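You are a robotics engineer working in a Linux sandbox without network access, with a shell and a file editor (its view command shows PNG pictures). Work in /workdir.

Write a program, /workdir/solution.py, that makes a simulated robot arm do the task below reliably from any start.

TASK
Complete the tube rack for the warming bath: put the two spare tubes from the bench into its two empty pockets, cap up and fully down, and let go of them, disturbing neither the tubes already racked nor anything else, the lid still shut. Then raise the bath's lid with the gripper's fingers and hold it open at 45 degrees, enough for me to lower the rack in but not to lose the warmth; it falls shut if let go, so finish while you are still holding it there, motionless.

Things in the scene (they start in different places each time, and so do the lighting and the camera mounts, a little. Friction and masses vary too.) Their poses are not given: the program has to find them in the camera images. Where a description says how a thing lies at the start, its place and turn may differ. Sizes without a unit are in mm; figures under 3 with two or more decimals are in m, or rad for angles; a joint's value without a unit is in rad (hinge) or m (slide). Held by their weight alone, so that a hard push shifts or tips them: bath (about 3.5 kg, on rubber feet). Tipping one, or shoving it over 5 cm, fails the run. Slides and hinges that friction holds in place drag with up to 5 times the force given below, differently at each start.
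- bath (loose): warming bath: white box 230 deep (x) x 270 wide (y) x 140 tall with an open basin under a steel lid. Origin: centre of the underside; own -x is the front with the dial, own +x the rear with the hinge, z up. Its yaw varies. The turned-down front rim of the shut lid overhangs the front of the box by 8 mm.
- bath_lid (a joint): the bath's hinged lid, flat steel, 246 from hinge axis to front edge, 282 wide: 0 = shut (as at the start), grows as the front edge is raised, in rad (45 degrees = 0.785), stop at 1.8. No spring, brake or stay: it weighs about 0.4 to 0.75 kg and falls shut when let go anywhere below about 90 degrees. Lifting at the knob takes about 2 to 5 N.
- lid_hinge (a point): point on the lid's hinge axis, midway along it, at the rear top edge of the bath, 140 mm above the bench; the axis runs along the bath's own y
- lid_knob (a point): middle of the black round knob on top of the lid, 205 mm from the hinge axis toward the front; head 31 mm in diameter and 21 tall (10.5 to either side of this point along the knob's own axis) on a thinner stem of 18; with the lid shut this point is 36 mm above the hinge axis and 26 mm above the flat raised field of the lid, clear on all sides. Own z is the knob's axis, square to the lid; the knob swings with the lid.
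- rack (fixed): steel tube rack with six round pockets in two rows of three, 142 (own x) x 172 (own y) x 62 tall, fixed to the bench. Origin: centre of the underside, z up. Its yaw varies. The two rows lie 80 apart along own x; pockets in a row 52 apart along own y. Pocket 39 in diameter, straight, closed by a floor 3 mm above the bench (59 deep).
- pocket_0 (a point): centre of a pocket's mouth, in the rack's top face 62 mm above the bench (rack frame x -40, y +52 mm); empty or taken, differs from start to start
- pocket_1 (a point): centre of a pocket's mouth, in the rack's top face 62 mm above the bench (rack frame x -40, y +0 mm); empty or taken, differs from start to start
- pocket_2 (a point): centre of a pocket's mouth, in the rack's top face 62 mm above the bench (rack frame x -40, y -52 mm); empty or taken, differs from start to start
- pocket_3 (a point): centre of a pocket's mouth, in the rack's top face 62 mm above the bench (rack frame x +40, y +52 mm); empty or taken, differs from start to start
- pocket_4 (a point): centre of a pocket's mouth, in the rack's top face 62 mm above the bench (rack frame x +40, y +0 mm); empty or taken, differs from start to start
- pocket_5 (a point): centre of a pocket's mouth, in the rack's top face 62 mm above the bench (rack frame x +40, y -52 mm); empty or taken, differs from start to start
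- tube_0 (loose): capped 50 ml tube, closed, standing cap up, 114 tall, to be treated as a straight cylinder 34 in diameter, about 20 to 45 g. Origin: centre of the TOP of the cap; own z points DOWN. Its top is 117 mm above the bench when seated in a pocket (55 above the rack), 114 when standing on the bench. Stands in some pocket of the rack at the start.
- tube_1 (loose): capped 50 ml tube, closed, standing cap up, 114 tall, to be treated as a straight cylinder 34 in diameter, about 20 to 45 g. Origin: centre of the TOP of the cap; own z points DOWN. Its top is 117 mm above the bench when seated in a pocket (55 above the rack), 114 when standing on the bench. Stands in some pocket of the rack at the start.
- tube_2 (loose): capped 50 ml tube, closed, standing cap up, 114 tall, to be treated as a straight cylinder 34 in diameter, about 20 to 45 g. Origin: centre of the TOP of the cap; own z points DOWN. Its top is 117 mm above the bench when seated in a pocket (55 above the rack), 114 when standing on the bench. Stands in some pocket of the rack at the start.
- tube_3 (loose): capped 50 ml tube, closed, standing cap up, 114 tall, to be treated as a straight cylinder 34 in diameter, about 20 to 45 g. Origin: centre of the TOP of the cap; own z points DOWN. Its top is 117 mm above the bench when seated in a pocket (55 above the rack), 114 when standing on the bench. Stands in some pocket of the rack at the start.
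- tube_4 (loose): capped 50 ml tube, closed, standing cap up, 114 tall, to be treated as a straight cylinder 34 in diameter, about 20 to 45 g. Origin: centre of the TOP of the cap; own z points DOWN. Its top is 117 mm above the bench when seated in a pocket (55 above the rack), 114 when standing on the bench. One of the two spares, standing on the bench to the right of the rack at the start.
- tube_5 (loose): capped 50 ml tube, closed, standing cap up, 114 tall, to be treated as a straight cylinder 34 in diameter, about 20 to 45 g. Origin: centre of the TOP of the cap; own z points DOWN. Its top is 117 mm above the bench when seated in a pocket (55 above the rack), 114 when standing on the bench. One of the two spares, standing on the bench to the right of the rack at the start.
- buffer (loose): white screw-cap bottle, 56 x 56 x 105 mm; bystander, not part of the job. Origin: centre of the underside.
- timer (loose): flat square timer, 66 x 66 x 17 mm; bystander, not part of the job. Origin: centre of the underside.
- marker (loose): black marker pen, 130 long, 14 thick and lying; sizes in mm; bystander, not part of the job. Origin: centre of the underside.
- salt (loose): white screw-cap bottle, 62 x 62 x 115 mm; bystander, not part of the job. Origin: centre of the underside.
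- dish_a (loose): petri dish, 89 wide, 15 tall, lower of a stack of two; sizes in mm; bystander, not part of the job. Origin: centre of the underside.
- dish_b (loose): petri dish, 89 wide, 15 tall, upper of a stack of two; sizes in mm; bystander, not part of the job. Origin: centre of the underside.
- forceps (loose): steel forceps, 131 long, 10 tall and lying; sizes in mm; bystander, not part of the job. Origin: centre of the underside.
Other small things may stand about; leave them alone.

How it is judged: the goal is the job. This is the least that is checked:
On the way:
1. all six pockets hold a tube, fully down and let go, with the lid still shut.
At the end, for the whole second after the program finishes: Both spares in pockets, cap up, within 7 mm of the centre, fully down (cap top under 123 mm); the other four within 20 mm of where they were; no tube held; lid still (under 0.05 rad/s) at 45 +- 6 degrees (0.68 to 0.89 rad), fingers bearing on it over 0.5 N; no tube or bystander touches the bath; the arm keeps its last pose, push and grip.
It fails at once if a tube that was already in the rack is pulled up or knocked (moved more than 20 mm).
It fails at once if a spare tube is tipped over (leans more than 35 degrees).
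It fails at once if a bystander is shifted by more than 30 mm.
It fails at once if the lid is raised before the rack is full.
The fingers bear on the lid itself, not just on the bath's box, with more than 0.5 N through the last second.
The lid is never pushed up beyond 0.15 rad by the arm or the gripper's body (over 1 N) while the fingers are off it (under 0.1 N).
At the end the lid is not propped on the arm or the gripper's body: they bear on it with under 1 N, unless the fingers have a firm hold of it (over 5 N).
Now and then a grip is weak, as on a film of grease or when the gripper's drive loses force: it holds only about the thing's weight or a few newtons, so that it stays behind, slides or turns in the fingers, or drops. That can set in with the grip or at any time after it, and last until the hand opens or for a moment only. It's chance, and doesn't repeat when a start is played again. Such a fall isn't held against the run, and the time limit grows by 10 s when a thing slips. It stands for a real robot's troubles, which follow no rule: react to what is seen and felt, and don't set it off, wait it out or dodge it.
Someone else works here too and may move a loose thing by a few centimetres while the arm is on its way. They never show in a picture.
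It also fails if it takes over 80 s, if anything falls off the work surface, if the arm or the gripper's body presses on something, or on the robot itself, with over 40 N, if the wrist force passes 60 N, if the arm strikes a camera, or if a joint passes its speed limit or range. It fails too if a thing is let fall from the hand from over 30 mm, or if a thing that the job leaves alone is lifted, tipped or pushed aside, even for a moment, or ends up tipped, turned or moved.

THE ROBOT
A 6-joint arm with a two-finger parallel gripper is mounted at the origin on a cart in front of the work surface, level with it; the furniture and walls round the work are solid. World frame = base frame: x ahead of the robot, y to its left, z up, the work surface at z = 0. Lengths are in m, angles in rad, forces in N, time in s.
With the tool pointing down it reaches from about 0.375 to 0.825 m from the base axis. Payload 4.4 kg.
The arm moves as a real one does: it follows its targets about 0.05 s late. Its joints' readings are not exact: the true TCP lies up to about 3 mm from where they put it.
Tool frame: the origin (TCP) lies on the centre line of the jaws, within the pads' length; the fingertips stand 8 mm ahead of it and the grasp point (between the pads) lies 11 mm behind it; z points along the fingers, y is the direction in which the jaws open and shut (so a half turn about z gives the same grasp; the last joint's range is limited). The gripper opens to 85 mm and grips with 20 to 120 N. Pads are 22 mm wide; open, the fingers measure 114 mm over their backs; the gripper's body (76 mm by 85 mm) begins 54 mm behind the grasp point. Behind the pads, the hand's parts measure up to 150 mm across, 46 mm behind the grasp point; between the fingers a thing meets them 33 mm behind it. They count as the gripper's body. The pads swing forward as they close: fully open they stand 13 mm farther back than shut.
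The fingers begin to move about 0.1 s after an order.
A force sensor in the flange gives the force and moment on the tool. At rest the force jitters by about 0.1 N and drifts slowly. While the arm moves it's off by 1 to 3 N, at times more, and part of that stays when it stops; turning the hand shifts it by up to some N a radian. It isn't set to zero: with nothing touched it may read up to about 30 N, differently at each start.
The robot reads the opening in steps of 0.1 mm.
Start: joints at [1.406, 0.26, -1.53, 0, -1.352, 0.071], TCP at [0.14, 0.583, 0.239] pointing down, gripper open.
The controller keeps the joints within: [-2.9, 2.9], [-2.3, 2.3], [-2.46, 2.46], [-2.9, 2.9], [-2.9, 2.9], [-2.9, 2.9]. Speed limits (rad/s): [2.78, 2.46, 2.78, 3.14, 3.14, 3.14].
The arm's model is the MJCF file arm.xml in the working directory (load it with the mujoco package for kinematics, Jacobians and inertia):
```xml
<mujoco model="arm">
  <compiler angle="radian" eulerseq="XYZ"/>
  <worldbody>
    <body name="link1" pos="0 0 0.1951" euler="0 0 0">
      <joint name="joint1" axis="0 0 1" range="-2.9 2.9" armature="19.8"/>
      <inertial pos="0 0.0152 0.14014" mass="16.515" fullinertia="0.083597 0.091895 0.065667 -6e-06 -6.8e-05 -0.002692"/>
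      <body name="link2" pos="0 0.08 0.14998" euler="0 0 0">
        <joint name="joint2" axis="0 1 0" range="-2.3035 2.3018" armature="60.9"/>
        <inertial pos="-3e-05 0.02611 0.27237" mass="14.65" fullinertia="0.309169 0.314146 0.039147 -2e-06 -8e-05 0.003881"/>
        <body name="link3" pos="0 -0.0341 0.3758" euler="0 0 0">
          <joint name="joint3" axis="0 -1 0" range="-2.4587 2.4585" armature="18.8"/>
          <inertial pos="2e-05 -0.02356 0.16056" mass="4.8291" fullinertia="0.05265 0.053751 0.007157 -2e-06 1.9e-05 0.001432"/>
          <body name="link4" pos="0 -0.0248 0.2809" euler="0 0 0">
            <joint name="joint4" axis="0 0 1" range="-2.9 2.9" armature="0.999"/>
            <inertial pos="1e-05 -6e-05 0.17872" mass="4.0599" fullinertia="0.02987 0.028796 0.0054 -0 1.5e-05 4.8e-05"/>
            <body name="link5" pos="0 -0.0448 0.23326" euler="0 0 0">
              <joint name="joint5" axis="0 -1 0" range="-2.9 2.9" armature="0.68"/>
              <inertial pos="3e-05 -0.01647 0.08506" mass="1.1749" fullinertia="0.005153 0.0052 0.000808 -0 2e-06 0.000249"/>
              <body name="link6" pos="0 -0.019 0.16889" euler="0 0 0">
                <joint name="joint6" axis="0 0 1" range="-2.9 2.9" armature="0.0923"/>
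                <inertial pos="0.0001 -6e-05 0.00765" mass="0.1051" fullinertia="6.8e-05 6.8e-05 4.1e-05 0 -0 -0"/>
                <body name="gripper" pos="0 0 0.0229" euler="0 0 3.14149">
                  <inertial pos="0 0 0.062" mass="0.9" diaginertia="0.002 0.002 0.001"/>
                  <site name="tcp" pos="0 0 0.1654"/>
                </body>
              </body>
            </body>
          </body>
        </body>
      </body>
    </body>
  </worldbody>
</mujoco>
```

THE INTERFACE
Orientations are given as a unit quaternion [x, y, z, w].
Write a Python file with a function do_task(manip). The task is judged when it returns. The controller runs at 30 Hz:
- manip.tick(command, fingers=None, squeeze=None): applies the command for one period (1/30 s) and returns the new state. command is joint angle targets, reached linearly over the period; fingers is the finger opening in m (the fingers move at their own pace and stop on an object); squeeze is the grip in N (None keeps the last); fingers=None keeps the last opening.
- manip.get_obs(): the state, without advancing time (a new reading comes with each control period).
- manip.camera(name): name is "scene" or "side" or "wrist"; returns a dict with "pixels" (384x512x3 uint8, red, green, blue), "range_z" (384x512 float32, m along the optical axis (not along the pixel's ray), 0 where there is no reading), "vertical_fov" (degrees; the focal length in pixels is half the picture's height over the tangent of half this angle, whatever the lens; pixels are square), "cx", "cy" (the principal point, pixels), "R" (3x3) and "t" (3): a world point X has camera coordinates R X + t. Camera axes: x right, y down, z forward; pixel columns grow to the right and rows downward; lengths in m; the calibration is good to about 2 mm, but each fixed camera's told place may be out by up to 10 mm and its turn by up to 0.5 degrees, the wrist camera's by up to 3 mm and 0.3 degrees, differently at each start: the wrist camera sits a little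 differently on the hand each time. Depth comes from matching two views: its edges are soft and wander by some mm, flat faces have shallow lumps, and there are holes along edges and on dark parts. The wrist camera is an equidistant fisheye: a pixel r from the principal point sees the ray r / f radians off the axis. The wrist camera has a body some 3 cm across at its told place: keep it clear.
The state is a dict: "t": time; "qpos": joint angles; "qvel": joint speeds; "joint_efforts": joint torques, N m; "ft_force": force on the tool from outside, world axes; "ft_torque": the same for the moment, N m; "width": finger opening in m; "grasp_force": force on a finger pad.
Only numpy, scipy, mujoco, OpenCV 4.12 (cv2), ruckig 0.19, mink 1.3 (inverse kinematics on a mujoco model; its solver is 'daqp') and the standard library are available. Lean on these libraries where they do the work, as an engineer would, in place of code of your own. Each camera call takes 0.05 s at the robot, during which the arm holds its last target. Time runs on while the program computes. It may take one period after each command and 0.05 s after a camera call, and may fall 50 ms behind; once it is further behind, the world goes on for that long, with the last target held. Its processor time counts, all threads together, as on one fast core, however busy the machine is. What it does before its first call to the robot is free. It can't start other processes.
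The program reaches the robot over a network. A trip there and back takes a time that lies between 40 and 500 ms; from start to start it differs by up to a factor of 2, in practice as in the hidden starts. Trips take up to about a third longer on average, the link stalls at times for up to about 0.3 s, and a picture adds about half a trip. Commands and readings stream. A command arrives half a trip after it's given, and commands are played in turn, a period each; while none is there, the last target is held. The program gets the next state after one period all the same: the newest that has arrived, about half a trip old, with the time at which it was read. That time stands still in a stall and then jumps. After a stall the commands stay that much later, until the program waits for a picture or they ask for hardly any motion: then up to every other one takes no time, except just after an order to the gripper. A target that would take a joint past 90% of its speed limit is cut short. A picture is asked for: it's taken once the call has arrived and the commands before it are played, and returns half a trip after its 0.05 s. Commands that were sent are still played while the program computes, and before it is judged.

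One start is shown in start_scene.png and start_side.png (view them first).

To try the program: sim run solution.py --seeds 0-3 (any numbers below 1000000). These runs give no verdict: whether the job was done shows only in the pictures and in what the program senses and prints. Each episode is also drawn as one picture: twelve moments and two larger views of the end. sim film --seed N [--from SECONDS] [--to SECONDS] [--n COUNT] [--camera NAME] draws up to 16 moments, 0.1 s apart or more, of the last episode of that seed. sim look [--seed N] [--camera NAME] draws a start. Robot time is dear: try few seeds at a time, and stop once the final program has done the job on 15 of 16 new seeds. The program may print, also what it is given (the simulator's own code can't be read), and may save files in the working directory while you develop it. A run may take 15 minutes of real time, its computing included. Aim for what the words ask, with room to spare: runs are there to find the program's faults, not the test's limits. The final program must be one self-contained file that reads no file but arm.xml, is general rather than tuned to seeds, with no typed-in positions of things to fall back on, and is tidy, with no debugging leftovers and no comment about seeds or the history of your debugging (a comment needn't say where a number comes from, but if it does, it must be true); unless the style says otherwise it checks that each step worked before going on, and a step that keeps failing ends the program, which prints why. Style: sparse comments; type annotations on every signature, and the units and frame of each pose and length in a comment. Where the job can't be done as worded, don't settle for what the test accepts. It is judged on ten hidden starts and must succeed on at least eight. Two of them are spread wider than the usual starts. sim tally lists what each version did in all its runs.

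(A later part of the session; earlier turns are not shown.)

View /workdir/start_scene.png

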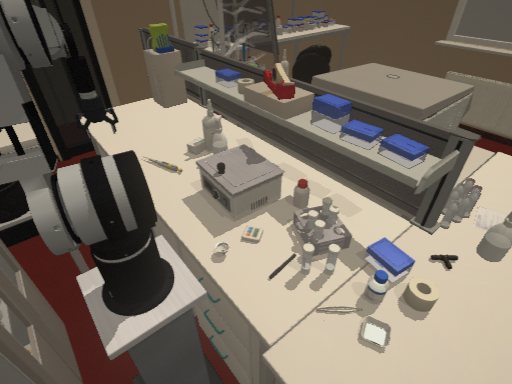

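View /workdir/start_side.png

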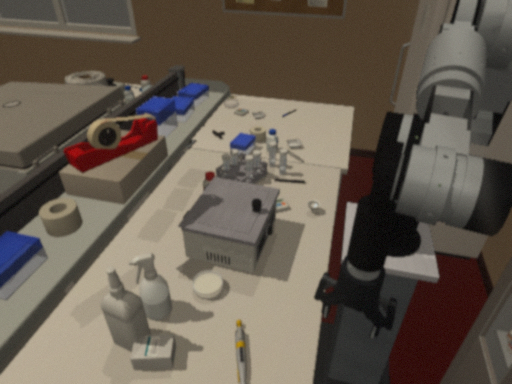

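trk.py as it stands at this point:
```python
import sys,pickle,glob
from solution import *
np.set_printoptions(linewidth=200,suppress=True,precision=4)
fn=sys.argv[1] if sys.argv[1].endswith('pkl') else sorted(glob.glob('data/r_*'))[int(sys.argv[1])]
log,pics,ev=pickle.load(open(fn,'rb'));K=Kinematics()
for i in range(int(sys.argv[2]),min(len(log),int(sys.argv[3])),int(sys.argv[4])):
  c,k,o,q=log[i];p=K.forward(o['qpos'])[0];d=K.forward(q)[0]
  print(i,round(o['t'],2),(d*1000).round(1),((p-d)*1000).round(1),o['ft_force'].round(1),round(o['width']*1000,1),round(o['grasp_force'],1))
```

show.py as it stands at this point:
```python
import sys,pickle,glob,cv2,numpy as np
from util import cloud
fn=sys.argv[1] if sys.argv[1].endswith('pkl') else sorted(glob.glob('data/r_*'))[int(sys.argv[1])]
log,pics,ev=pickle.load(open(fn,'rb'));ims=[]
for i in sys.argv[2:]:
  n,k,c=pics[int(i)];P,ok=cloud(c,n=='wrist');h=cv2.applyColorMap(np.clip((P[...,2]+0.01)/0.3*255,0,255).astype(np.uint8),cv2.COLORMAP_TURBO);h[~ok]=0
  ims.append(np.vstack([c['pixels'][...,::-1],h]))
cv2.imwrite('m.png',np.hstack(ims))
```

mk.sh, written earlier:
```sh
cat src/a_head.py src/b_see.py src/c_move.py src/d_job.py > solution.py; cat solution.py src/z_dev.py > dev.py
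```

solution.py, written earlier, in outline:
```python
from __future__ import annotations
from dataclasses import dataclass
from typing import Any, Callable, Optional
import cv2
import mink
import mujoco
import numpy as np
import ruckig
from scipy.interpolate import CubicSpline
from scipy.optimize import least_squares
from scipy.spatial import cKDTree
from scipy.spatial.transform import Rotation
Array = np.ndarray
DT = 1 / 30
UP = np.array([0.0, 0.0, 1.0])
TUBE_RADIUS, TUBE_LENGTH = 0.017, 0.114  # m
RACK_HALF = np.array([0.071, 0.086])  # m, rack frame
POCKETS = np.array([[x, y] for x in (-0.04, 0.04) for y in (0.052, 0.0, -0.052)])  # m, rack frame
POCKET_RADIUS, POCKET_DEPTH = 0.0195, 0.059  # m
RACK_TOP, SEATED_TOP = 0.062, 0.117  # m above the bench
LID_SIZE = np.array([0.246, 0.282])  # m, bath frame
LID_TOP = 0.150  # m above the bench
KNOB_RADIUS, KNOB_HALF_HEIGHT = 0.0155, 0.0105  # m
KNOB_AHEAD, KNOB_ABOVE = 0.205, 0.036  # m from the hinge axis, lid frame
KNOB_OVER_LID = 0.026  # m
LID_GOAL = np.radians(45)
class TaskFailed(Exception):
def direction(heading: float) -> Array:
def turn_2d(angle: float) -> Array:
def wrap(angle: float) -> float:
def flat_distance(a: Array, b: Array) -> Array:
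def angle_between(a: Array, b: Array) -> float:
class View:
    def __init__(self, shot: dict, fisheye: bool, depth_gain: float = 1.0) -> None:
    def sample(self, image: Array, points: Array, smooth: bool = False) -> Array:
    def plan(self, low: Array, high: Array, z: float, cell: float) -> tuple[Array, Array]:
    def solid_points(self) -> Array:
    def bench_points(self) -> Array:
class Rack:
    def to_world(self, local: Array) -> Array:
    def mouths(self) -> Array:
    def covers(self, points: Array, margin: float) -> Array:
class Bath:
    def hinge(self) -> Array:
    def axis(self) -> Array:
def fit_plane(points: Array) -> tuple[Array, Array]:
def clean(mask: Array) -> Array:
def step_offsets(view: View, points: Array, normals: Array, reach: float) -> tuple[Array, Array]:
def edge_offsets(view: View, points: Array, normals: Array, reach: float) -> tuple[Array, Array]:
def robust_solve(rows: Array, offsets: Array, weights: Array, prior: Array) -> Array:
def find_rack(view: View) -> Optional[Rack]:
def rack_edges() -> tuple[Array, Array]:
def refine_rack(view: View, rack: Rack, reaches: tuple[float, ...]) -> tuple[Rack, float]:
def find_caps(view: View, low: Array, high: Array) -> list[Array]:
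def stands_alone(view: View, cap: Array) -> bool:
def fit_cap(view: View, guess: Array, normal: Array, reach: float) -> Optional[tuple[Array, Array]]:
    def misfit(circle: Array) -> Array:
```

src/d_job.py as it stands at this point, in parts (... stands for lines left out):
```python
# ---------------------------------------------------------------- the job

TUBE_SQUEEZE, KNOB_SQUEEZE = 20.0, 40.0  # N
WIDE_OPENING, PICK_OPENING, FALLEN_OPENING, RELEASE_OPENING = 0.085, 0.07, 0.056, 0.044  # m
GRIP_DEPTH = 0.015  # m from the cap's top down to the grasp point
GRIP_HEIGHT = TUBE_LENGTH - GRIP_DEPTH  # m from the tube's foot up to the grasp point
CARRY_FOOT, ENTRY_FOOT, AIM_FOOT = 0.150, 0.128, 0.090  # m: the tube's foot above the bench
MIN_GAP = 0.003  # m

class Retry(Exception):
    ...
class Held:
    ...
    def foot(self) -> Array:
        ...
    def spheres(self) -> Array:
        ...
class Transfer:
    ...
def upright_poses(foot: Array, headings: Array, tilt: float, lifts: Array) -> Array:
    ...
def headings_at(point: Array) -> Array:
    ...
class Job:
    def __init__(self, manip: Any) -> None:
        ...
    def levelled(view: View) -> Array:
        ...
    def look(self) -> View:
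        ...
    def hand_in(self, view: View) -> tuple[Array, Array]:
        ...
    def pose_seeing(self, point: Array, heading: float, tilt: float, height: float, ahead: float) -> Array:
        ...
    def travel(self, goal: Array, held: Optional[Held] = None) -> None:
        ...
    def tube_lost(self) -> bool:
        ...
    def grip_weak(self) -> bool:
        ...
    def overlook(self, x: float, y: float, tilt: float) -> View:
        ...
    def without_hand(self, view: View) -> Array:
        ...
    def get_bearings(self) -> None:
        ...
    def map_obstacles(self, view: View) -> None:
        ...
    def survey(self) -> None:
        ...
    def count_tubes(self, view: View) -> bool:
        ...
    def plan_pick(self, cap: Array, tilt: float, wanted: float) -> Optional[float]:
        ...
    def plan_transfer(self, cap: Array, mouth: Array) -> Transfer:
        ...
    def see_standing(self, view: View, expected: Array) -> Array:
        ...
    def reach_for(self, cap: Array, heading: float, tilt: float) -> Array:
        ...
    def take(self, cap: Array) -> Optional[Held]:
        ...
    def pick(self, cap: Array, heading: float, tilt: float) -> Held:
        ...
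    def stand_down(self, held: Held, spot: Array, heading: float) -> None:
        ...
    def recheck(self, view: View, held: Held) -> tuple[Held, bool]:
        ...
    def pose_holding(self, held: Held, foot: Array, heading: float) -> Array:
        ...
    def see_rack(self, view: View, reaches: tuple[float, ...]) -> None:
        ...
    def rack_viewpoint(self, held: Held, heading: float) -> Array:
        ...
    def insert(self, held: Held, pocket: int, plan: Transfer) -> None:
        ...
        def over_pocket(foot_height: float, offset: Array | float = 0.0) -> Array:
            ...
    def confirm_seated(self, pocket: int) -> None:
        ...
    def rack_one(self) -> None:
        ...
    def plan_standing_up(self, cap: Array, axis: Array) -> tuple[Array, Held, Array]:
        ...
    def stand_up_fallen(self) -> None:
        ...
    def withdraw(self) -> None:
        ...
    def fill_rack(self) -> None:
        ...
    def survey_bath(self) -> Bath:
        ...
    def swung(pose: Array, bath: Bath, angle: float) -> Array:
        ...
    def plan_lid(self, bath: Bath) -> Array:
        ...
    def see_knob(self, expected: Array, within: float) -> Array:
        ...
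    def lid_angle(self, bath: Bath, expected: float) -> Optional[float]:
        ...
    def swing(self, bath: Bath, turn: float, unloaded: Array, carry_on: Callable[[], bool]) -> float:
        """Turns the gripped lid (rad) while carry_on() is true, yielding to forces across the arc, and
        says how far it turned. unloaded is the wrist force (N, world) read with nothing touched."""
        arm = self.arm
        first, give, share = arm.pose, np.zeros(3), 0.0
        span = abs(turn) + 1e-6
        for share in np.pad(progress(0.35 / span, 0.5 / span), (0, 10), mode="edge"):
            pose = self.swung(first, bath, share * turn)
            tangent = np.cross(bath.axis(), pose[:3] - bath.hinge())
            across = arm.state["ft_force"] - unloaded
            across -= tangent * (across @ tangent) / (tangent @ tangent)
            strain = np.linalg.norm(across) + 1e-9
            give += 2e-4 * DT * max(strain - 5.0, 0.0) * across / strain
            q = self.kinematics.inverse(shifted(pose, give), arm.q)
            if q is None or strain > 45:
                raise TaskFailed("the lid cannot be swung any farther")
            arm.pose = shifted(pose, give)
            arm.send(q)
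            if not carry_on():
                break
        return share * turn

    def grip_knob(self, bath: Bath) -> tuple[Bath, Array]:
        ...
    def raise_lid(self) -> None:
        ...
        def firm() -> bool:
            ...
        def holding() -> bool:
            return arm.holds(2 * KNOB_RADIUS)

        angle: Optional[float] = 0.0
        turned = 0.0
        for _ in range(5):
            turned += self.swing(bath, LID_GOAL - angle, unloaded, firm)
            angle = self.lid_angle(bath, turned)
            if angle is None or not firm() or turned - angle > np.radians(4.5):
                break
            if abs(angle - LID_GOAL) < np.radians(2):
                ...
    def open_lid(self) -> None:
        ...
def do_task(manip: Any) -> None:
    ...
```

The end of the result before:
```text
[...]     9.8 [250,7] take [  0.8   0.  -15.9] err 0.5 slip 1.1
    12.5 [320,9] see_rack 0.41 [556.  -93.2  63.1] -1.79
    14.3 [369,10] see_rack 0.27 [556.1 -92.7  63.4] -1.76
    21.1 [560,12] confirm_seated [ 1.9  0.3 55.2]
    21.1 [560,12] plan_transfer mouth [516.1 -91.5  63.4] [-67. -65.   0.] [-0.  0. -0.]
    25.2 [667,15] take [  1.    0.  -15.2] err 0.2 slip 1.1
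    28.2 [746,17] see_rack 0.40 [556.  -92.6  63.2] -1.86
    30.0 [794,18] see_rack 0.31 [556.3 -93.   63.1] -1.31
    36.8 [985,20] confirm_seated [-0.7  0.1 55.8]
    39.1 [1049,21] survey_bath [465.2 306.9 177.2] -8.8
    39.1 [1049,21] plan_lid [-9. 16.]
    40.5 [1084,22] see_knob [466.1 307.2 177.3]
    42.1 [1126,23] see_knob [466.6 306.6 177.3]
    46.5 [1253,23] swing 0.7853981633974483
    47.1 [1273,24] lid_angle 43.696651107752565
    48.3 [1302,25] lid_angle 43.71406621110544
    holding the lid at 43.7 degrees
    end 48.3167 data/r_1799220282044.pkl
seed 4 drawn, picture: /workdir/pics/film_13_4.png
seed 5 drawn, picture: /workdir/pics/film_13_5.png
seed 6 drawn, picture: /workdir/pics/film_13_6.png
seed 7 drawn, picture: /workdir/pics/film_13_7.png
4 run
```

```bash
cd /workdir; python trk.py data/r_1799220280057.pkl 368 575 5; python trk.py data/r_1799220282044.pkl 1136 1275 4; python show.py data/r_1799220280057.pkl 10 11 12
```

View /workdir/m.png

```text
368 14.27 [ 607.3 -111.1  187.8] [-0.3 -0.2 -1.3] [  6.1 -17.6  -2.3] 33.5 24.0
373 14.43 [ 607.3 -111.1  186.4] [-0.3 -0.2  0. ] [  6.  -17.4  -2.6] 33.5 24.0
378 14.6 [ 607.4 -111.2  179.6] [ 0.4 -0.1  6.2] [  5.9 -17.3  -2.6] 33.5 24.0
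383 14.77 [ 607.6 -111.4  170.1] [ 0.7 -0.   9.9] [  5.9 -17.1  -1.8] 33.5 24.0
388 14.93 [ 607.7 -111.5  164.5] [0.3 0.1 4.9] [  5.8 -17.6  -2.7] 33.5 24.0
393 15.1 [ 607.7 -111.5  163.7] [-0.3 -0.3 -0.5] [  5.8 -16.7  -3. ] 33.5 24.0
398 15.27 [ 607.7 -111.5  163.7] [-0.3 -0.4 -0.8] [  5.8 -17.2  -2.7] 33.5 24.0
403 15.43 [ 607.7 -111.5  163.7] [-0.3 -0.4 -0.8] [  5.9 -17.1  -2.5] 33.5 24.0
408 15.6 [ 607.7 -111.5  163.7] [-0.4 -0.4 -0.8] [  5.8 -16.9  -2.9] 33.5 24.0
413 15.77 [ 607.7 -111.5  163.6] [-0.4 -0.4 -0.7] [  5.7 -17.2  -2.3] 33.5 24.0
418 15.93 [ 607.7 -111.5  162. ] [-0.4 -0.4  0.9] [  5.7 -17.2  -2.5] 33.5 24.0
423 16.1 [ 607.7 -111.5  160.4] [ 0.6 -0.6  2.2] [  5.9 -17.4  -2.2] 33.5 24.0
428 16.27 [ 607.7 -111.5  158.7] [ 0.2 -0.5  2.5] [  6.2 -17.5  -2.8] 33.5 24.0
433 16.43 [ 607.7 -111.5  157.1] [ 0.5 -0.5  3. ] [  6.7 -17.6  -3. ] 33.5 24.0
438 16.6 [ 607.7 -111.5  155.5] [ 0.1 -0.5  1.7] [  6.6 -16.9  -3.1] 33.5 24.0
443 16.77 [ 607.7 -111.5  154.7] [-0.2 -0.5  0.1] [  5.8 -17.4  -1.9] 33.5 24.0
448 16.93 [ 607.7 -111.5  154.7] [-0.1 -0.5 -0.2] [  5.8 -17.4  -1.9] 33.5 24.0
453 17.27 [ 607.7 -111.5  154.7] [-0.1 -0.  -0.3] [  5.8 -17.4  -2.2] 33.5 24.0
458 17.44 [ 607.7 -111.5  154.1] [-0.1 -0.   0.4] [  5.6 -17.5  -2. ] 33.5 24.0
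463 17.61 [ 607.7 -111.5  147.2] [ 0.4 -0.1  6.5] [  5.5 -17.3  -2.1] 33.5 24.0
468 17.77 [ 607.7 -111.5  137.5] [ 0.3 -0.1  8.2] [  6.1 -16.7  -3.7] 33.5 24.0
473 17.94 [ 607.6 -111.5  127.8] [-0.2 -0.1  7.1] [  6.2 -17.7  -3.1] 33.5 24.0
478 18.11 [ 607.6 -111.5  118.1] [-0.1 -0.1  7. ] [  6.7 -17.1  -2.4] 33.5 24.0
483 18.27 [ 607.6 -111.4  109.2] [ 0.  -0.1  6.6] [  5.5 -16.9  -2.5] 33.5 24.0
488 18.44 [ 607.6 -111.4  106.7] [ 0.  -0.1  1.4] [  6.4 -17.3  -2.8] 33.5 24.0
493 18.61 [ 607.6 -111.4  106.7] [-0.3 -0.1 -0.5] [  6.1 -17.3  -2.5] 33.5 24.0
498 18.77 [ 607.6 -111.4  106.7] [-0.3 -0.1 -0.5] [  6.  -17.2  -2.1] 33.5 24.0
503 18.94 [ 607.6 -111.4  106.2] [-0.3 -0.1  0.1] [  6.2 -17.1  -2.5] 33.5 24.0
508 19.11 [ 607.6 -111.4  104.3] [ 0.3 -0.1  2. ] [  6.5 -17.2  -2.7] 33.5 24.0
513 19.27 [ 607.6 -111.4  102.5] [ 0.7 -0.2  2.3] [  5.9 -17.3  -1.8] 33.5 24.0
518 19.44 [ 607.6 -111.4  102.2] [-0.3  0.5 -0.3] [  6.3 -17.4  -2.4] 33.5 24.0
523 19.61 [ 607.6 -111.4  102.2] [-0.4  0.6 -0.7] [  6.4 -17.6  -2.5] 33.5 24.0
528 19.77 [ 607.6 -111.4  102.2] [-0.4  0.6 -0.7] [  6.7 -17.7  -2.3] 33.5 24.0
533 19.94 [ 607.6 -111.4  102.3] [-0.4  0.6 -0.7] [  6.7 -17.7  -2.1] 44.0 0.0
538 20.11 [ 607.6 -111.4  104.4] [-0.4  0.6 -2.8] [  6.4 -17.8  -2. ] 44.0 0.0
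543 20.27 [ 607.6 -111.4  112.6] [ -0.3   0.2 -10.8] [  6.5 -17.4  -2.5] 44.0 0.0
548 20.44 [ 607.6 -111.4  127.2] [ -4.2   0.6 -18.6] [  5.9 -17.5  -3.4] 44.0 0.0
553 20.61 [ 607.6 -111.4  143.8] [ -1.4   0.3 -14.8] [  6.7 -16.   -2.8] 44.0 0.0
558 20.77 [ 607.6 -111.4  156. ] [ 0.6  0.  -7.7] [  6.1 -17.5  -3.3] 44.0 0.0
563 20.94 [ 607.6 -111.4  161.5] [-0.   0.1 -3.6] [  6.5 -17.4  -1.8] 44.0 0.0
568 21.11 [ 607.6 -111.4  162.2] [-0.2  0.1 -0.8] [  6.4 -17.3  -2.2] 44.0 0.0
573 21.45 [ 607.5 -111.6  162.2] [0.1 0.2 0. ] [  6.7 -17.6  -2.6] 44.0 0.0
1136 42.62 [466.1 307.2 180.3] [-0.2  0.1 -0.2] [  1.6 -13.6   1.3] 60.6 0.0
1140 42.75 [466.1 307.2 180.3] [-0.1 -0.1 -0.2] [  1.8 -13.7   1.3] 40.6 0.0
1144 42.88 [466.1 307.2 180.3] [ 0.1 -0.4 -0.2] [-16.7 -27.5  20.8] 29.8 37.9
1148 43.02 [465.9 307.1 180.3] [ 0.3 -0.3 -0.2] [-16.6 -26.8  20.5] 29.8 37.9
1152 43.15 [465.5 306.8 180.7] [ 0.7 -0.  -0.6] [-16.8 -27.1  20.5] 29.8 37.9
1156 43.28 [465.4 306.5 182.5] [ 0.8  0.3 -2.4] [-18.2 -25.6  20.9] 29.8 37.9
1160 43.36 [465.5 306.3 186.1] [ 0.9  0.1 -6. ] [-25.4 -11.2  26.7] 29.8 38.7
1164 43.36 [466.  306.2 191.6] [  0.4   0.2 -11.5] [-25.4 -11.2  26.7] 29.8 38.7
1168 43.68 [467.5 306.  198.7] [ -1.3  -0.4 -17.1] [-1.9 -0.1 -1.1] 29.6 40.3
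1172 43.82 [470.2 305.8 207.3] [ -5.8  -1.9 -23.8] [11.5 -6.8 -2.7] 29.6 40.0
1176 43.95 [473.5 305.4 216.4] [ -7.5  -1.7 -25.7] [ 8.6 -8.7 -3.3] 29.6 40.1
1180 44.08 [477.3 304.9 225.3] [ -9.2  -1.4 -26.8] [ 7.7 -8.3 -3. ] 29.6 40.2
1184 44.22 [481.4 304.3 234.1] [-10.5  -1.2 -26.9] [ 1.2 -7.  -2.4] 29.6 40.5
1188 44.35 [485.8 303.7 242.7] [-11.7  -1.  -26.8] [-5.9 -6.1  2.6] 29.6 40.7
1192 44.48 [490.6 303.1 251.2] [-13.   -0.8 -26.7] [-6.9 -5.5  3.8] 29.6 40.9
1196 44.62 [495.7 302.4 259.4] [-14.   -0.7 -26.3] [-8.1 -4.6  4.4] 29.6 40.9
1200 44.75 [501.2 301.7 267.4] [-15.1  -0.6 -25.7] [-8.2 -5.3  5.1] 29.6 41.0
1204 44.88 [507.  300.9 275.2] [-16.1  -0.5 -25. ] [-10.1  -5.8   5.9] 29.6 41.0
1208 45.02 [513.2 300.  282.6] [-17.   -0.3 -24.3] [-9.8 -6.4  5.8] 29.6 41.1
1212 45.15 [519.7 299.1 289.8] [-17.9  -0.2 -23.6] [-9.2 -8.2  7.1] 29.6 41.1
1216 45.28 [526.5 298.1 296.7] [-18.8  -0.1 -22.7] [-8.9 -9.3  8.4] 29.6 41.1
1220 45.42 [533.3 297.1 302.9] [-19.3  -0.  -21.5] [ -9.4 -10.2   8.7] 29.6 41.1
1224 45.55 [539.1 296.2 307.9] [-18.5  -0.1 -19.4] [ -8.3 -11.8   8. ] 29.6 41.1
1228 45.68 [543.7 295.5 311.6] [-16.   -0.5 -16.3] [ -8.9 -14.1   9.9] 29.6 41.1
1232 45.82 [546.7 295.  314.2] [-12.3  -0.8 -13.2] [-12.9 -14.3  15.6] 29.6 41.4
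1236 45.95 [548.3 294.7 315.7] [ -7.9  -1.4 -11.2] [-11.8 -15.7  15.9] 29.6 41.4
1240 46.08 [548.5 294.6 316.4] [-3.9 -1.9 -9. ] [-11.3 -17.   16.9] 29.6 41.4
1244 46.22 [548.3 294.5 316.7] [-0.9 -2.3 -7.1] [-12.4 -17.6  17.1] 29.6 41.5
1248 46.35 [548.  294.4 317.1] [ 0.5 -2.3 -6.1] [-12.4 -18.   16.8] 29.6 41.5
1252 46.48 [547.8 294.4 317.4] [ 0.6 -2.2 -6.1] [-12.8 -17.3  17.5] 29.6 41.5
1256 46.62 [547.8 294.4 317.4] [ 0.5 -2.2 -6.1] [-12.2 -17.1  17.3] 29.6 41.5
1260 46.75 [547.8 294.4 317.4] [ 0.6 -2.2 -6.1] [-12.1 -17.1  17.4] 29.6 41.5
1264 46.88 [547.8 294.4 317.4] [ 0.6 -2.2 -6.1] [-12.5 -17.2  17.2] 29.6 41.5
1268 47.02 [547.8 294.4 317.4] [ 0.6 -2.2 -6.1] [-12.1 -17.2  17.4] 29.6 41.5
1272 47.15 [547.8 294.4 317.4] [ 0.6 -2.2 -6.1] [-12.4 -17.   17.3] 29.6 41.5
```

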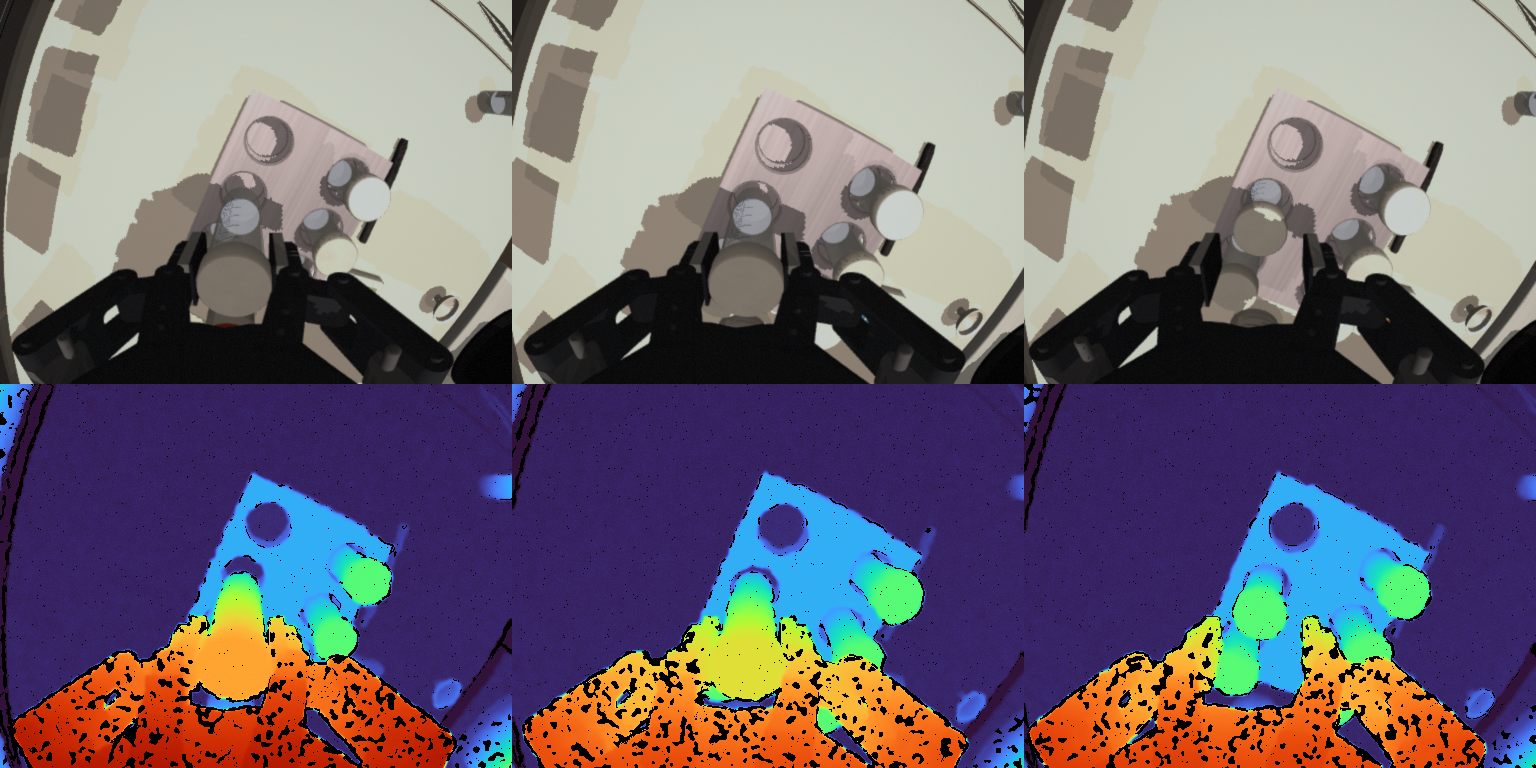

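```bash
cd /workdir; sed -i 's/= 20.0, 40.0/= 20.0, 25.0/; s/give += 2e-4/give += 3e-4/; s/abs(angle - LID_GOAL) < np.radians(2)/abs(angle - LID_GOAL) < np.radians(1.5)/' src/d_job.py; sh mk.sh; cat > t8.py <<'E'
from solution import *
import pickle,glob,time,copy
np.set_printoptions(suppress=True,precision=3,linewidth=200)
log,pics,ev=pickle.load(open('data/r_1799220280057.pkl','rb'))
class M:
    i=0
    def get_obs(s): return log[0][2]
    def tick(s,q,**k): return {**log[0][2],'qpos':q,'qvel':np.zeros(6)}
    def camera(s,n): s.i+=1; return pics[s.i-1][2]
j=Job(M());j.get_bearings();j.survey()
P=j.obstacles.tree.data;shelf=P[P[:,2]>0.2];print(shelf_front(shelf),shelf[shelf[:,0]<0.73][:,2].min(),shelf[:,0].min())
for x in (0.45,0.6,0.63,0.65,0.67):
 for yaw in (-35,0,15,35):
  row=[]
  for pocket in range(6):
    j.rack=Rack(np.array([x,-0.1,0.062]),np.radians(yaw));m=j.rack.mouths()
    j.obstacles=Obstacles(shelf,[m[i]+0.055*UP for i in range(6) if i!=pocket]);j.arm.opening=0.034
    try:
      t0=time.time();p=j.plan_transfer(np.array([0.42,-0.3,0.114]),m[pocket]);dt=time.time()-t0
      lifts=np.array([0.003*UP,0.045*UP,AIM_FOOT*UP,ENTRY_FOOT*UP+p.setback])
      g=j.obstacles.clearance(upright_poses(m[pocket]*[1,1,0],np.array([p.place_heading]),p.tilt,lifts),0.044).min()
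      A=hand_axes(np.array([0,0,0,0,p.tilt]));h=Held(0.015*A[2],-A[2],-A[2])
      j.arm.pose=hand_pose(np.array([0.42,-0.3,0.25]),p.pick_heading,p.tilt);j.arm.q=j.kinematics.inverse(j.arm.pose)
      j.arm.holds=lambda s:True
      j.travel(j.rack_viewpoint(h,p.place_heading),h);j.travel(j.pose_holding(h,m[pocket]+(ENTRY_FOOT-0.062)*UP+p.setback,p.place_heading),h)
      row.append(f'x{m[pocket,0]*1000:.0f} t{np.degrees(p.tilt):.0f} h{np.degrees(p.place_heading):.0f} g{g*1000:.0f} {dt:.1f}s')
    except TaskFailed as e: row.append(f'x{m[pocket,0]*1000:.0f} FAIL {str(e)[6:20]}')
  print(x,yaw,' | '.join(row))
j.obstacles=Obstacles(shelf,[])
for x in (0.3,0.35,0.65,0.68,0.70,0.72): print(x,[j.plan_pick(np.array([x,-0.3,0.114]),np.radians(t),0) is not None for t in (0,12,24,34,44)])
for x in (0.33,0.36,0.4,0.46,0.5,0.53):
 for y in (0.1,0.2,0.35):
  row=[]
  for yaw in (-35,0,35):
    b=Bath(np.array([x,y,0.176]),np.radians(yaw))
    try:
      g=j.plan_lid(b);row.append(f'{np.degrees(g[3:]).round()} g{j.obstacles.clearance(j.swung(g,b,0.8),0.03)*1000:.0f}')
    except TaskFailed: row.append('FAIL')
  mid=np.array([x+0.08,y,0.15]);print(x,y,row,[j.kinematics.inverse(j.pose_seeing(mid,0,t,0.39,0.26)) is not None for t in (0.2,0.1,0,-0.15)])
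E
python t8.py
```

```text
0.710434119105339 0.20044587552547455 0.6213853758573532
0.45 -35 x447 t0 h31 g19 0.0s | x417 t0 h25 g16 0.0s | x387 t0 h28 g18 0.0s | x513 t0 h26 g17 0.0s | x483 t0 h31 g19 0.0s | x453 t0 h25 g16 0.0s
0.45 0 x410 t0 h-62 g17 0.0s | x410 t0 h-69 g19 0.0s | x410 t0 h-65 g19 0.0s | x490 t0 h-61 g16 0.0s | x490 t0 h-67 g19 0.0s | x490 t0 h-62 g17 0.0s
0.45 15 x398 t0 h-54 g19 0.0s | x411 t0 h-50 g19 0.0s | x425 t0 h-46 g17 0.0s | x475 t0 h-50 g19 0.0s | x489 t0 h-45 g16 0.0s | x502 t0 h-51 g19 0.0s
0.45 35 x387 t0 h-27 g17 0.0s | x417 t0 h-31 g19 0.0s | x447 t0 h-25 g16 0.0s | x453 t0 h-29 g18 0.0s | x483 t0 h-34 g19 0.0s | x513 t0 h-28 g18 0.0s
0.6 -35 x597 t0 h32 g18 0.0s | x567 t0 h27 g17 0.0s | x537 t0 h32 g19 0.0s | x663 t34 h48 g13 0.1s | x633 t0 h-136 g16 0.0s | x603 t0 h40 g17 0.0s
0.6 0 x560 t0 h-60 g16 0.0s | x560 t0 h-65 g19 0.0s | x560 t0 h-60 g16 0.0s | x640 t12 h-59 g13 0.1s | x640 t12 h-64 g13 0.1s | x640 t24 h62 g13 0.1s
0.6 15 x548 t0 h-51 g19 0.0s | x561 t0 h-46 g17 0.0s | x575 t0 h-51 g19 0.0s | x625 t0 h-49 g18 0.0s | x639 t12 h-53 g15 0.0s | x652 t24 h-57 g12 0.1s
0.6 35 x537 t0 h-34 g19 0.0s | x567 t0 h-27 g17 0.0s | x597 t0 h-30 g19 0.0s | x603 t0 h-28 g18 0.0s | x633 t0 h-52 g15 0.0s | x663 t24 h-35 g12 0.1s
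0.63 -35 x627 t0 h72 g16 0.0s | x597 t0 h28 g17 0.0s | x567 t0 h33 g19 0.0s | x693 t44 h38 g6 0.1s | x663 t34 h44 g11 0.1s | x633 t0 h-140 g17 0.0s
0.63 0 x590 t0 h-60 g16 0.0s | x590 t0 h-65 g19 0.0s | x590 t0 h-59 g16 0.0s | x670 t34 h-49 g4 0.1s | x670 FAIL no way to hold | x670 t34 h52 g8 0.1s
0.63 15 x578 t0 h-51 g19 0.0s | x591 t0 h-46 g16 0.0s | x605 t0 h-50 g19 0.0s | x655 t24 h-48 g12 0.1s | x669 t24 h-43 g5 0.1s | x682 t44 h-57 g3 0.1s
0.63 35 x567 t0 h-33 g19 0.0s | x597 t0 h-27 g17 0.0s | x627 t0 h-50 g15 0.0s | x633 t0 h-48 g15 0.0s | x663 t24 h-42 g12 0.1s | x693 t34 h-35 g8 0.1s
0.65 -35 x647 t0 h-148 g19 0.0s | x617 t0 h68 g16 0.0s | x587 t0 h33 g19 0.0s | x713 FAIL no way to hold | x683 t34 h35 g5 0.1s | x653 t44 h61 g15 0.1s
0.65 0 x610 t0 h-59 g16 0.0s | x610 t0 h-64 g18 0.0s | x610 t0 h-69 g19 0.0s | x690 FAIL no way to hold | x690 FAIL no way to hold | x690 FAIL no way to hold
0.65 15 x598 t0 h-51 g19 0.0s | x611 t0 h-45 g16 0.0s | x625 t0 h-49 g18 0.0s | x675 t34 h-38 g7 0.1s | x689 FAIL no way to hold | x702 FAIL no way to hold
0.65 35 x587 t0 h-33 g19 0.0s | x617 t0 h-66 g16 0.0s | x647 t12 h-49 g16 0.0s | x653 t0 h152 g13 0.1s | x683 t34 h-31 g5 0.1s | x713 FAIL no way to hold
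0.67 -35 x667 t34 h52 g16 0.1s | x637 t0 h-142 g17 0.0s | x607 t0 h44 g16 0.0s | x733 FAIL no way to hold | x703 t44 h35 g3 0.1s | x673 t44 h51 g14 0.1s
0.67 0 x630 t0 h-59 g16 0.0s | x630 t0 h-64 g16 0.0s | x630 t0 h-59 g15 0.0s | x710 FAIL no way to hold | x710 FAIL no way to hold | x710 FAIL no way to hold
0.67 15 x618 t0 h-51 g19 0.0s | x631 t0 h-55 g18 0.0s | x645 t12 h-49 g14 0.0s | x695 t44 h-28 g3 0.1s | x709 FAIL no way to hold | x722 FAIL no way to hold
0.67 35 x607 t0 h-33 g19 0.0s | x637 t12 h-36 g17 0.0s | x667 t24 h-39 g12 0.1s | x673 t34 h-28 g9 0.1s | x703 FAIL no way to hold | x733 FAIL no way to hold
0.3 [True, True, True, True, True]
0.35 [True, True, True, True, True]
0.65 [True, True, True, True, True]
0.68 [False, False, False, True, True]
0.7 [False, False, False, False, False]
0.72 [False, False, False, False, False]
0.33 0.1 ['[-35.   0.] g30', '[-0.  0.] g30', '[35.  0.] g30'] [False, True, True, True]
0.33 0.2 ['[-35.   8.] g30', '[-0.  8.] g30', '[35.  8.] g30'] [True, True, True, True]
0.33 0.35 ['[-35.   8.] g30', '[0. 8.] g30', '[35.  8.] g30'] [True, True, True, True]
0.36 0.1 ['[-35.   8.] g30', '[0. 8.] g30', '[35.  8.] g30'] [False, True, True, True]
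0.36 0.2 ['[-35.   8.] g30', '[0. 8.] g30', '[35.  8.] g30'] [True, True, True, True]
0.36 0.35 ['[-35.   8.] g30', '[-0.  8.] g30', '[35.  8.] g30'] [True, True, True, True]
0.4 0.1 ['[-35.   8.] g30', '[-0.  8.] g30', '[35.  8.] g30'] [True, True, True, True]
0.4 0.2 ['[-35.   8.] g30', '[-0.  8.] g30', '[35.  8.] g30'] [True, True, True, True]
0.4 0.35 ['[-35.   8.] g30', '[-0.  8.] g30', '[35.  8.] g30'] [True, True, True, True]
0.46 0.1 ['[-35.   8.] g30', '[0. 8.] g30', '[35.  8.] g30'] [True, True, True, True]
0.46 0.2 ['[-35.   8.] g30', '[-0. 24.] g30', '[35.  8.] g30'] [True, True, True, True]
0.46 0.35 ['[-35.   8.] g30', '[ 0. 24.] g30', '[35. 24.] g30'] [True, True, True, True]
0.5 0.1 ['[-35.   8.] g30', '[-0.  8.] g30', '[35. 24.] g30'] [True, True, True, True]
0.5 0.2 ['[-35.   8.] g30', '[180. -24.] g30', '[35. 24.] g30'] [True, True, True, True]
0.5 0.35 ['[-35.  16.] g30', '[ 0. 32.] g30', '[35. 32.] g30'] [True, True, True, True]
0.53 0.1 ['[-35.   8.] g30', '[-0. 24.] g30', '[35. 32.] g20'] [True, True, True, True]
0.53 0.2 ['[-35.   8.] g30', '[180. -32.] g30', '[35. 32.] g30'] [True, True, True, True]
0.53 0.35 ['[-35.  32.] g30', '[ 0. 32.] g30', '[35. 32.] g30'] [True, True, True, True]
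```

```bash
cd /workdir; cat > t9.py <<'E'
from solution import *
import pickle,glob
im=np.zeros((900,1500,3),np.uint8)
def put(P,col,o=0):
  P=P[(abs(P[:,1]+0.1)<0.25)&(P[:,0]>0.66)&(P[:,0]<0.84)&(P[:,2]>0.18)&(P[:,2]<0.4)]
  im[((0.4-P[:,2])*4000).astype(int),((P[:,0]-0.66)*4000).astype(int)+o]=col
for fn in sorted(glob.glob('data/r_*')):
  log,pics,ev=pickle.load(open(fn,'rb'))
  b=np.median(View(pics[3][2],True).bench_points()[:,2]);g=0.595/(0.595-b)
  for n,k,c in pics[3:]:
    v=View(c,True,g)
    if v.origin[0]<0.6 or v.origin[2]<0.36 and c['R'][2,0]>0.05: put(v.solid_points(),(0,255,0) if v.origin[2]>0.4 else (0,128,255))
  for n,k,c in pics[1:3]:
    v=View(c,False);cen,nn=fit_plane(v.bench_points());P=v.solid_points();P[:,2]=(P-cen)@nn;put(P,(0,255,0) if n=='scene' else (0,0,255),750)
for x in np.arange(0.66,0.84,0.01):
  for o in (0,750): u=int((x-0.66)*4000)+o;cv2.line(im,(u,0),(u,900),(50,50,50));cv2.putText(im,f'{x:.2f}',(u,15),0,0.35,(255,255,255))
for z in np.arange(0.18,0.4,0.01): u=int((0.4-z)*4000);cv2.line(im,(0,u),(1500,u),(50,50,50));cv2.putText(im,f'{z:.2f}',(0,u),0,0.35,(255,255,255))
cv2.imwrite('m.png',im)
E
python t9.py
```

View /workdir/m.png

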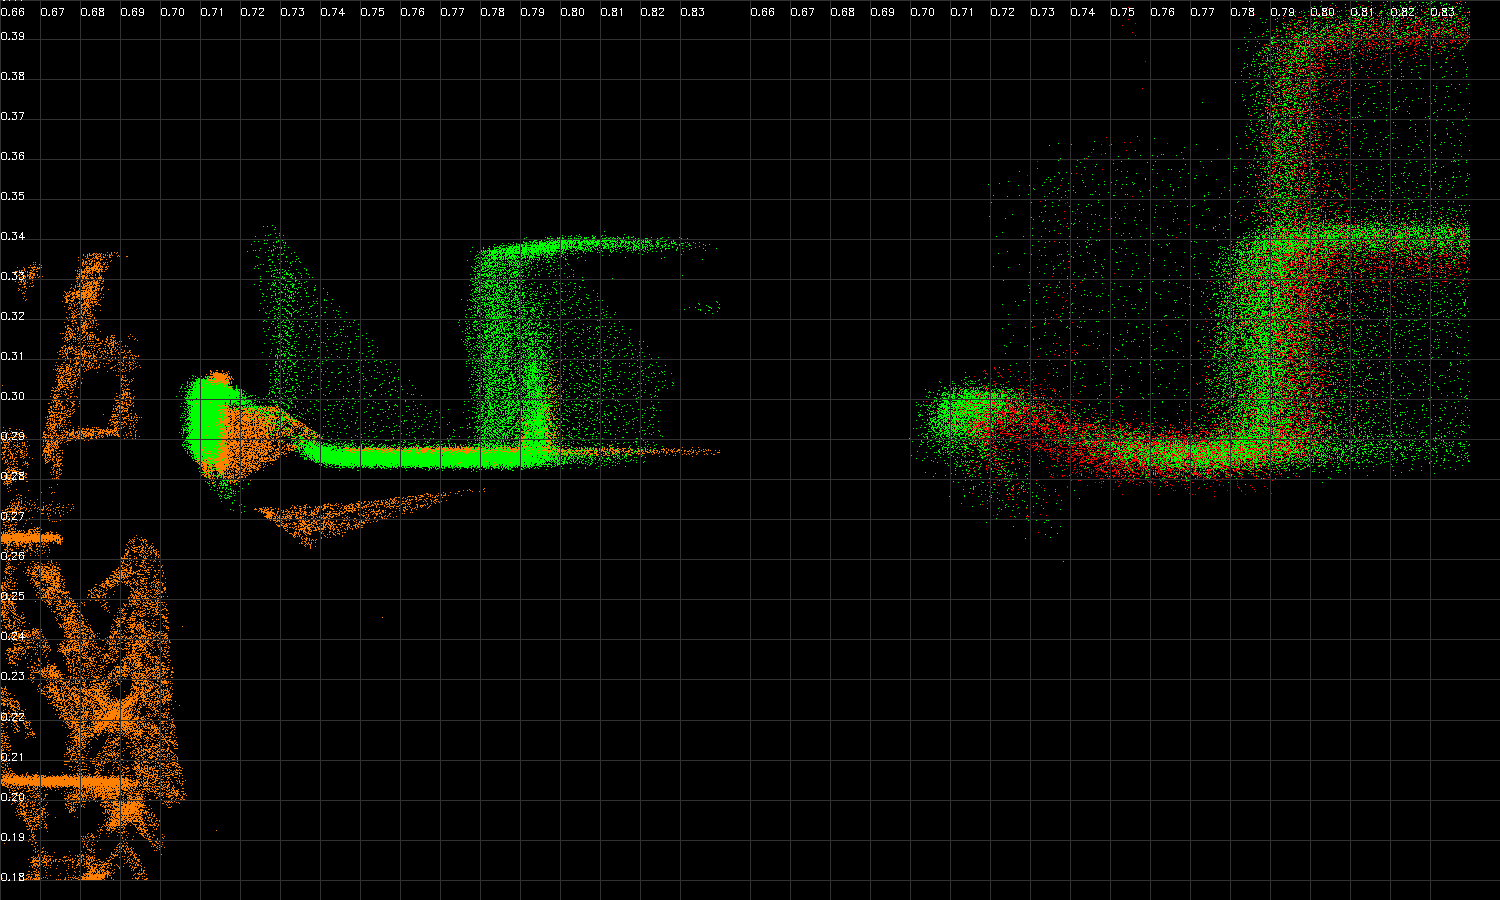

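```bash
cd /workdir; cat > t10.py <<'E'
exec(open('t8.py').read().split('for x in (0.45')[0])
im=np.zeros((900,1500,3),np.uint8);S=5000
for fn in sorted(glob.glob('data/r_*'))[-4:]:
  lg,pc,ev=pickle.load(open(fn,'rb'))
  for n,k,c in pc[3:]:
    if abs(lg[k-1][2]['width']-0.044)>0.001: continue
    v=View(c,True);p,A=j.hand_in(v);Q=(v.solid_points()-p)@A;Q=Q[(abs(Q[:,0])<0.06)&(abs(Q[:,1])<0.09)&(Q[:,2]<0.025)&(Q[:,2]>-0.15)]
    im[((Q[:,2]+0.15)*S).astype(int),((Q[:,1]+0.09)*S).astype(int)]=255
    im[((Q[:,2]+0.15)*S).astype(int),((Q[:,0]+0.06)*S).astype(int)+900]=255
for x,y,z,r in hand_spheres(0.044):
  cv2.circle(im,(int((y+0.09)*S),int((z+0.15)*S)),int(r*S),(0,0,255));cv2.circle(im,(int((x+0.06)*S)+900,int((z+0.15)*S)),int(r*S),(0,0,255))
cv2.imwrite('m.png',im)
sp=hand_spheres(0.044)
j.rack=Rack(np.array([0.64,-0.1,0.062]),0);m=j.rack.mouths()
A=Obstacles(shelf,[]);B=Obstacles(np.array([[9,9,9.]]),[m[i]+0.055*UP for i in range(6) if i!=4])
for t in (24,34,44,54):
  for h in (25,35,45,55):
    out=[]
    for O,lifts in ((B,[0.003*UP,0.02*UP]),(A,[0.045*UP,0.065*UP]),(A,[AIM_FOOT*UP]),(A,[ENTRY_FOOT*UP-[0.025,0,0]])):
      P=upright_poses(m[4]*[1,1,0],np.radians([h]),np.radians(t),np.array(lifts))[0]
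      C=P[:,None,:3]+sp[:,:3]@np.swapaxes(hand_axes(P),-1,-2);g=np.array([O.gap(C[:,i],sp[i,3]).min() for i in range(len(sp))])
      out.append(f'{g.min()*1000:4.0f} {str((sp[g.argmin(),:3]*1000).round()):20}')
    print(t,h,*out,j.kinematics.inverse(P[0]))
E
python t10.py
```

View /workdir/m.png

```text
0.710434119105339 0.20044587552547455 0.6213853758573532
24 25   -3 [ -4.  29. -15.]       -9 [  76.   12. -124.]    11 [  76.   12. -124.]    30 [-4. 29.  9.]        [-0.222  0.173 -1.701  0.31  -0.952 -0.798]
24 35   -3 [  0.  37. -29.]      -10 [  76.   12. -124.]     6 [  0.  52. -62.]       27 [  0.  52. -62.]     [-0.256  0.219 -1.641  0.369 -1.032 -1.018]
24 45   -1 [  0.  37. -29.]      -10 [  76.   12. -124.]    -2 [  0.  52. -62.]       18 [  0.  52. -62.]     [-0.281  0.272 -1.573  0.407 -1.119 -1.214]
24 55    4 [  0.  37. -29.]       -8 [  76.   12. -124.]    -9 [  0.  52. -85.]        9 [  0.  52. -62.]     [-0.298  0.33  -1.499  0.427 -1.208 -1.391]
34 25   -6 [  0.  37. -29.]       12 [  76.   12. -124.]    26 [  0.  52. -62.]       30 [-4. 29.  9.]        [-0.296  0.104 -1.813  0.53  -0.833 -1.016]
34 35   -6 [  0.  37. -29.]       10 [  76.   12. -124.]    16 [  0.  52. -62.]       30 [-4. 29.  9.]        [-0.343  0.171 -1.732  0.592 -0.957 -1.233]
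34 45   -5 [  0.  37. -29.]        8 [  76.   12. -124.]     6 [  0.  52. -85.]       23 [  0.  52. -62.]     [-0.375  0.247 -1.641  0.62  -1.081 -1.411]
34 55   -1 [  0.  37. -29.]        6 [  76.   12. -124.]    -5 [  0.  52. -85.]       14 [  0.  52. -62.]     [-0.393  0.328 -1.541  0.625 -1.203 -1.563]
44 25   -9 [  0.  37. -29.]       30 [-4. 29.  9.]          30 [-4. 29.  9.]          30 [-4. 29.  9.]        [-0.385  0.069 -1.904  0.818 -0.772 -1.311]
44 35   -9 [  0.  37. -29.]       29 [  76.   12. -124.]    27 [  0.  52. -62.]       30 [-4. 29.  9.]        [-0.438  0.157 -1.805  0.846 -0.934 -1.488]
44 45   -9 [  0.  37. -29.]       24 [  76.   12. -124.]    17 [  0.  52. -85.]       29 [  0.  52. -62.]     [-0.47   0.252 -1.694  0.842 -1.087 -1.624]
44 55   -6 [  0.  37. -29.]       18 [  76.   12. -124.]     5 [  0.  52. -85.]       17 [  0.  52. -62.]     [-0.484  0.352 -1.572  0.819 -1.233 -1.736]
54 25  -13 [  0.  37. -29.]       30 [-4. 29.  9.]          30 [-4. 29.  9.]          30 [-4. 29.  9.]        [-0.487  0.074 -1.978  1.142 -0.789 -1.655]
54 35  -13 [  0.  37. -29.]       30 [-4. 29.  9.]          30 [-4. 29.  9.]          30 [-4. 29.  9.]        [-0.534  0.179 -1.864  1.104 -0.971 -1.755]
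54 45  -13 [  0.  37. -29.]       30 [-4. 29.  9.]          26 [  0.  52. -62.]       30 [-4. 29.  9.]        [-0.559  0.29  -1.734  1.053 -1.137 -1.833]
54 55  -11 [  0.  37. -29.]       29 [  76.   12. -124.]    13 [  0.  52. -85.]       21 [  0.  52. -62.]     [-0.565  0.403 -1.592  0.999 -1.292 -1.897]
```

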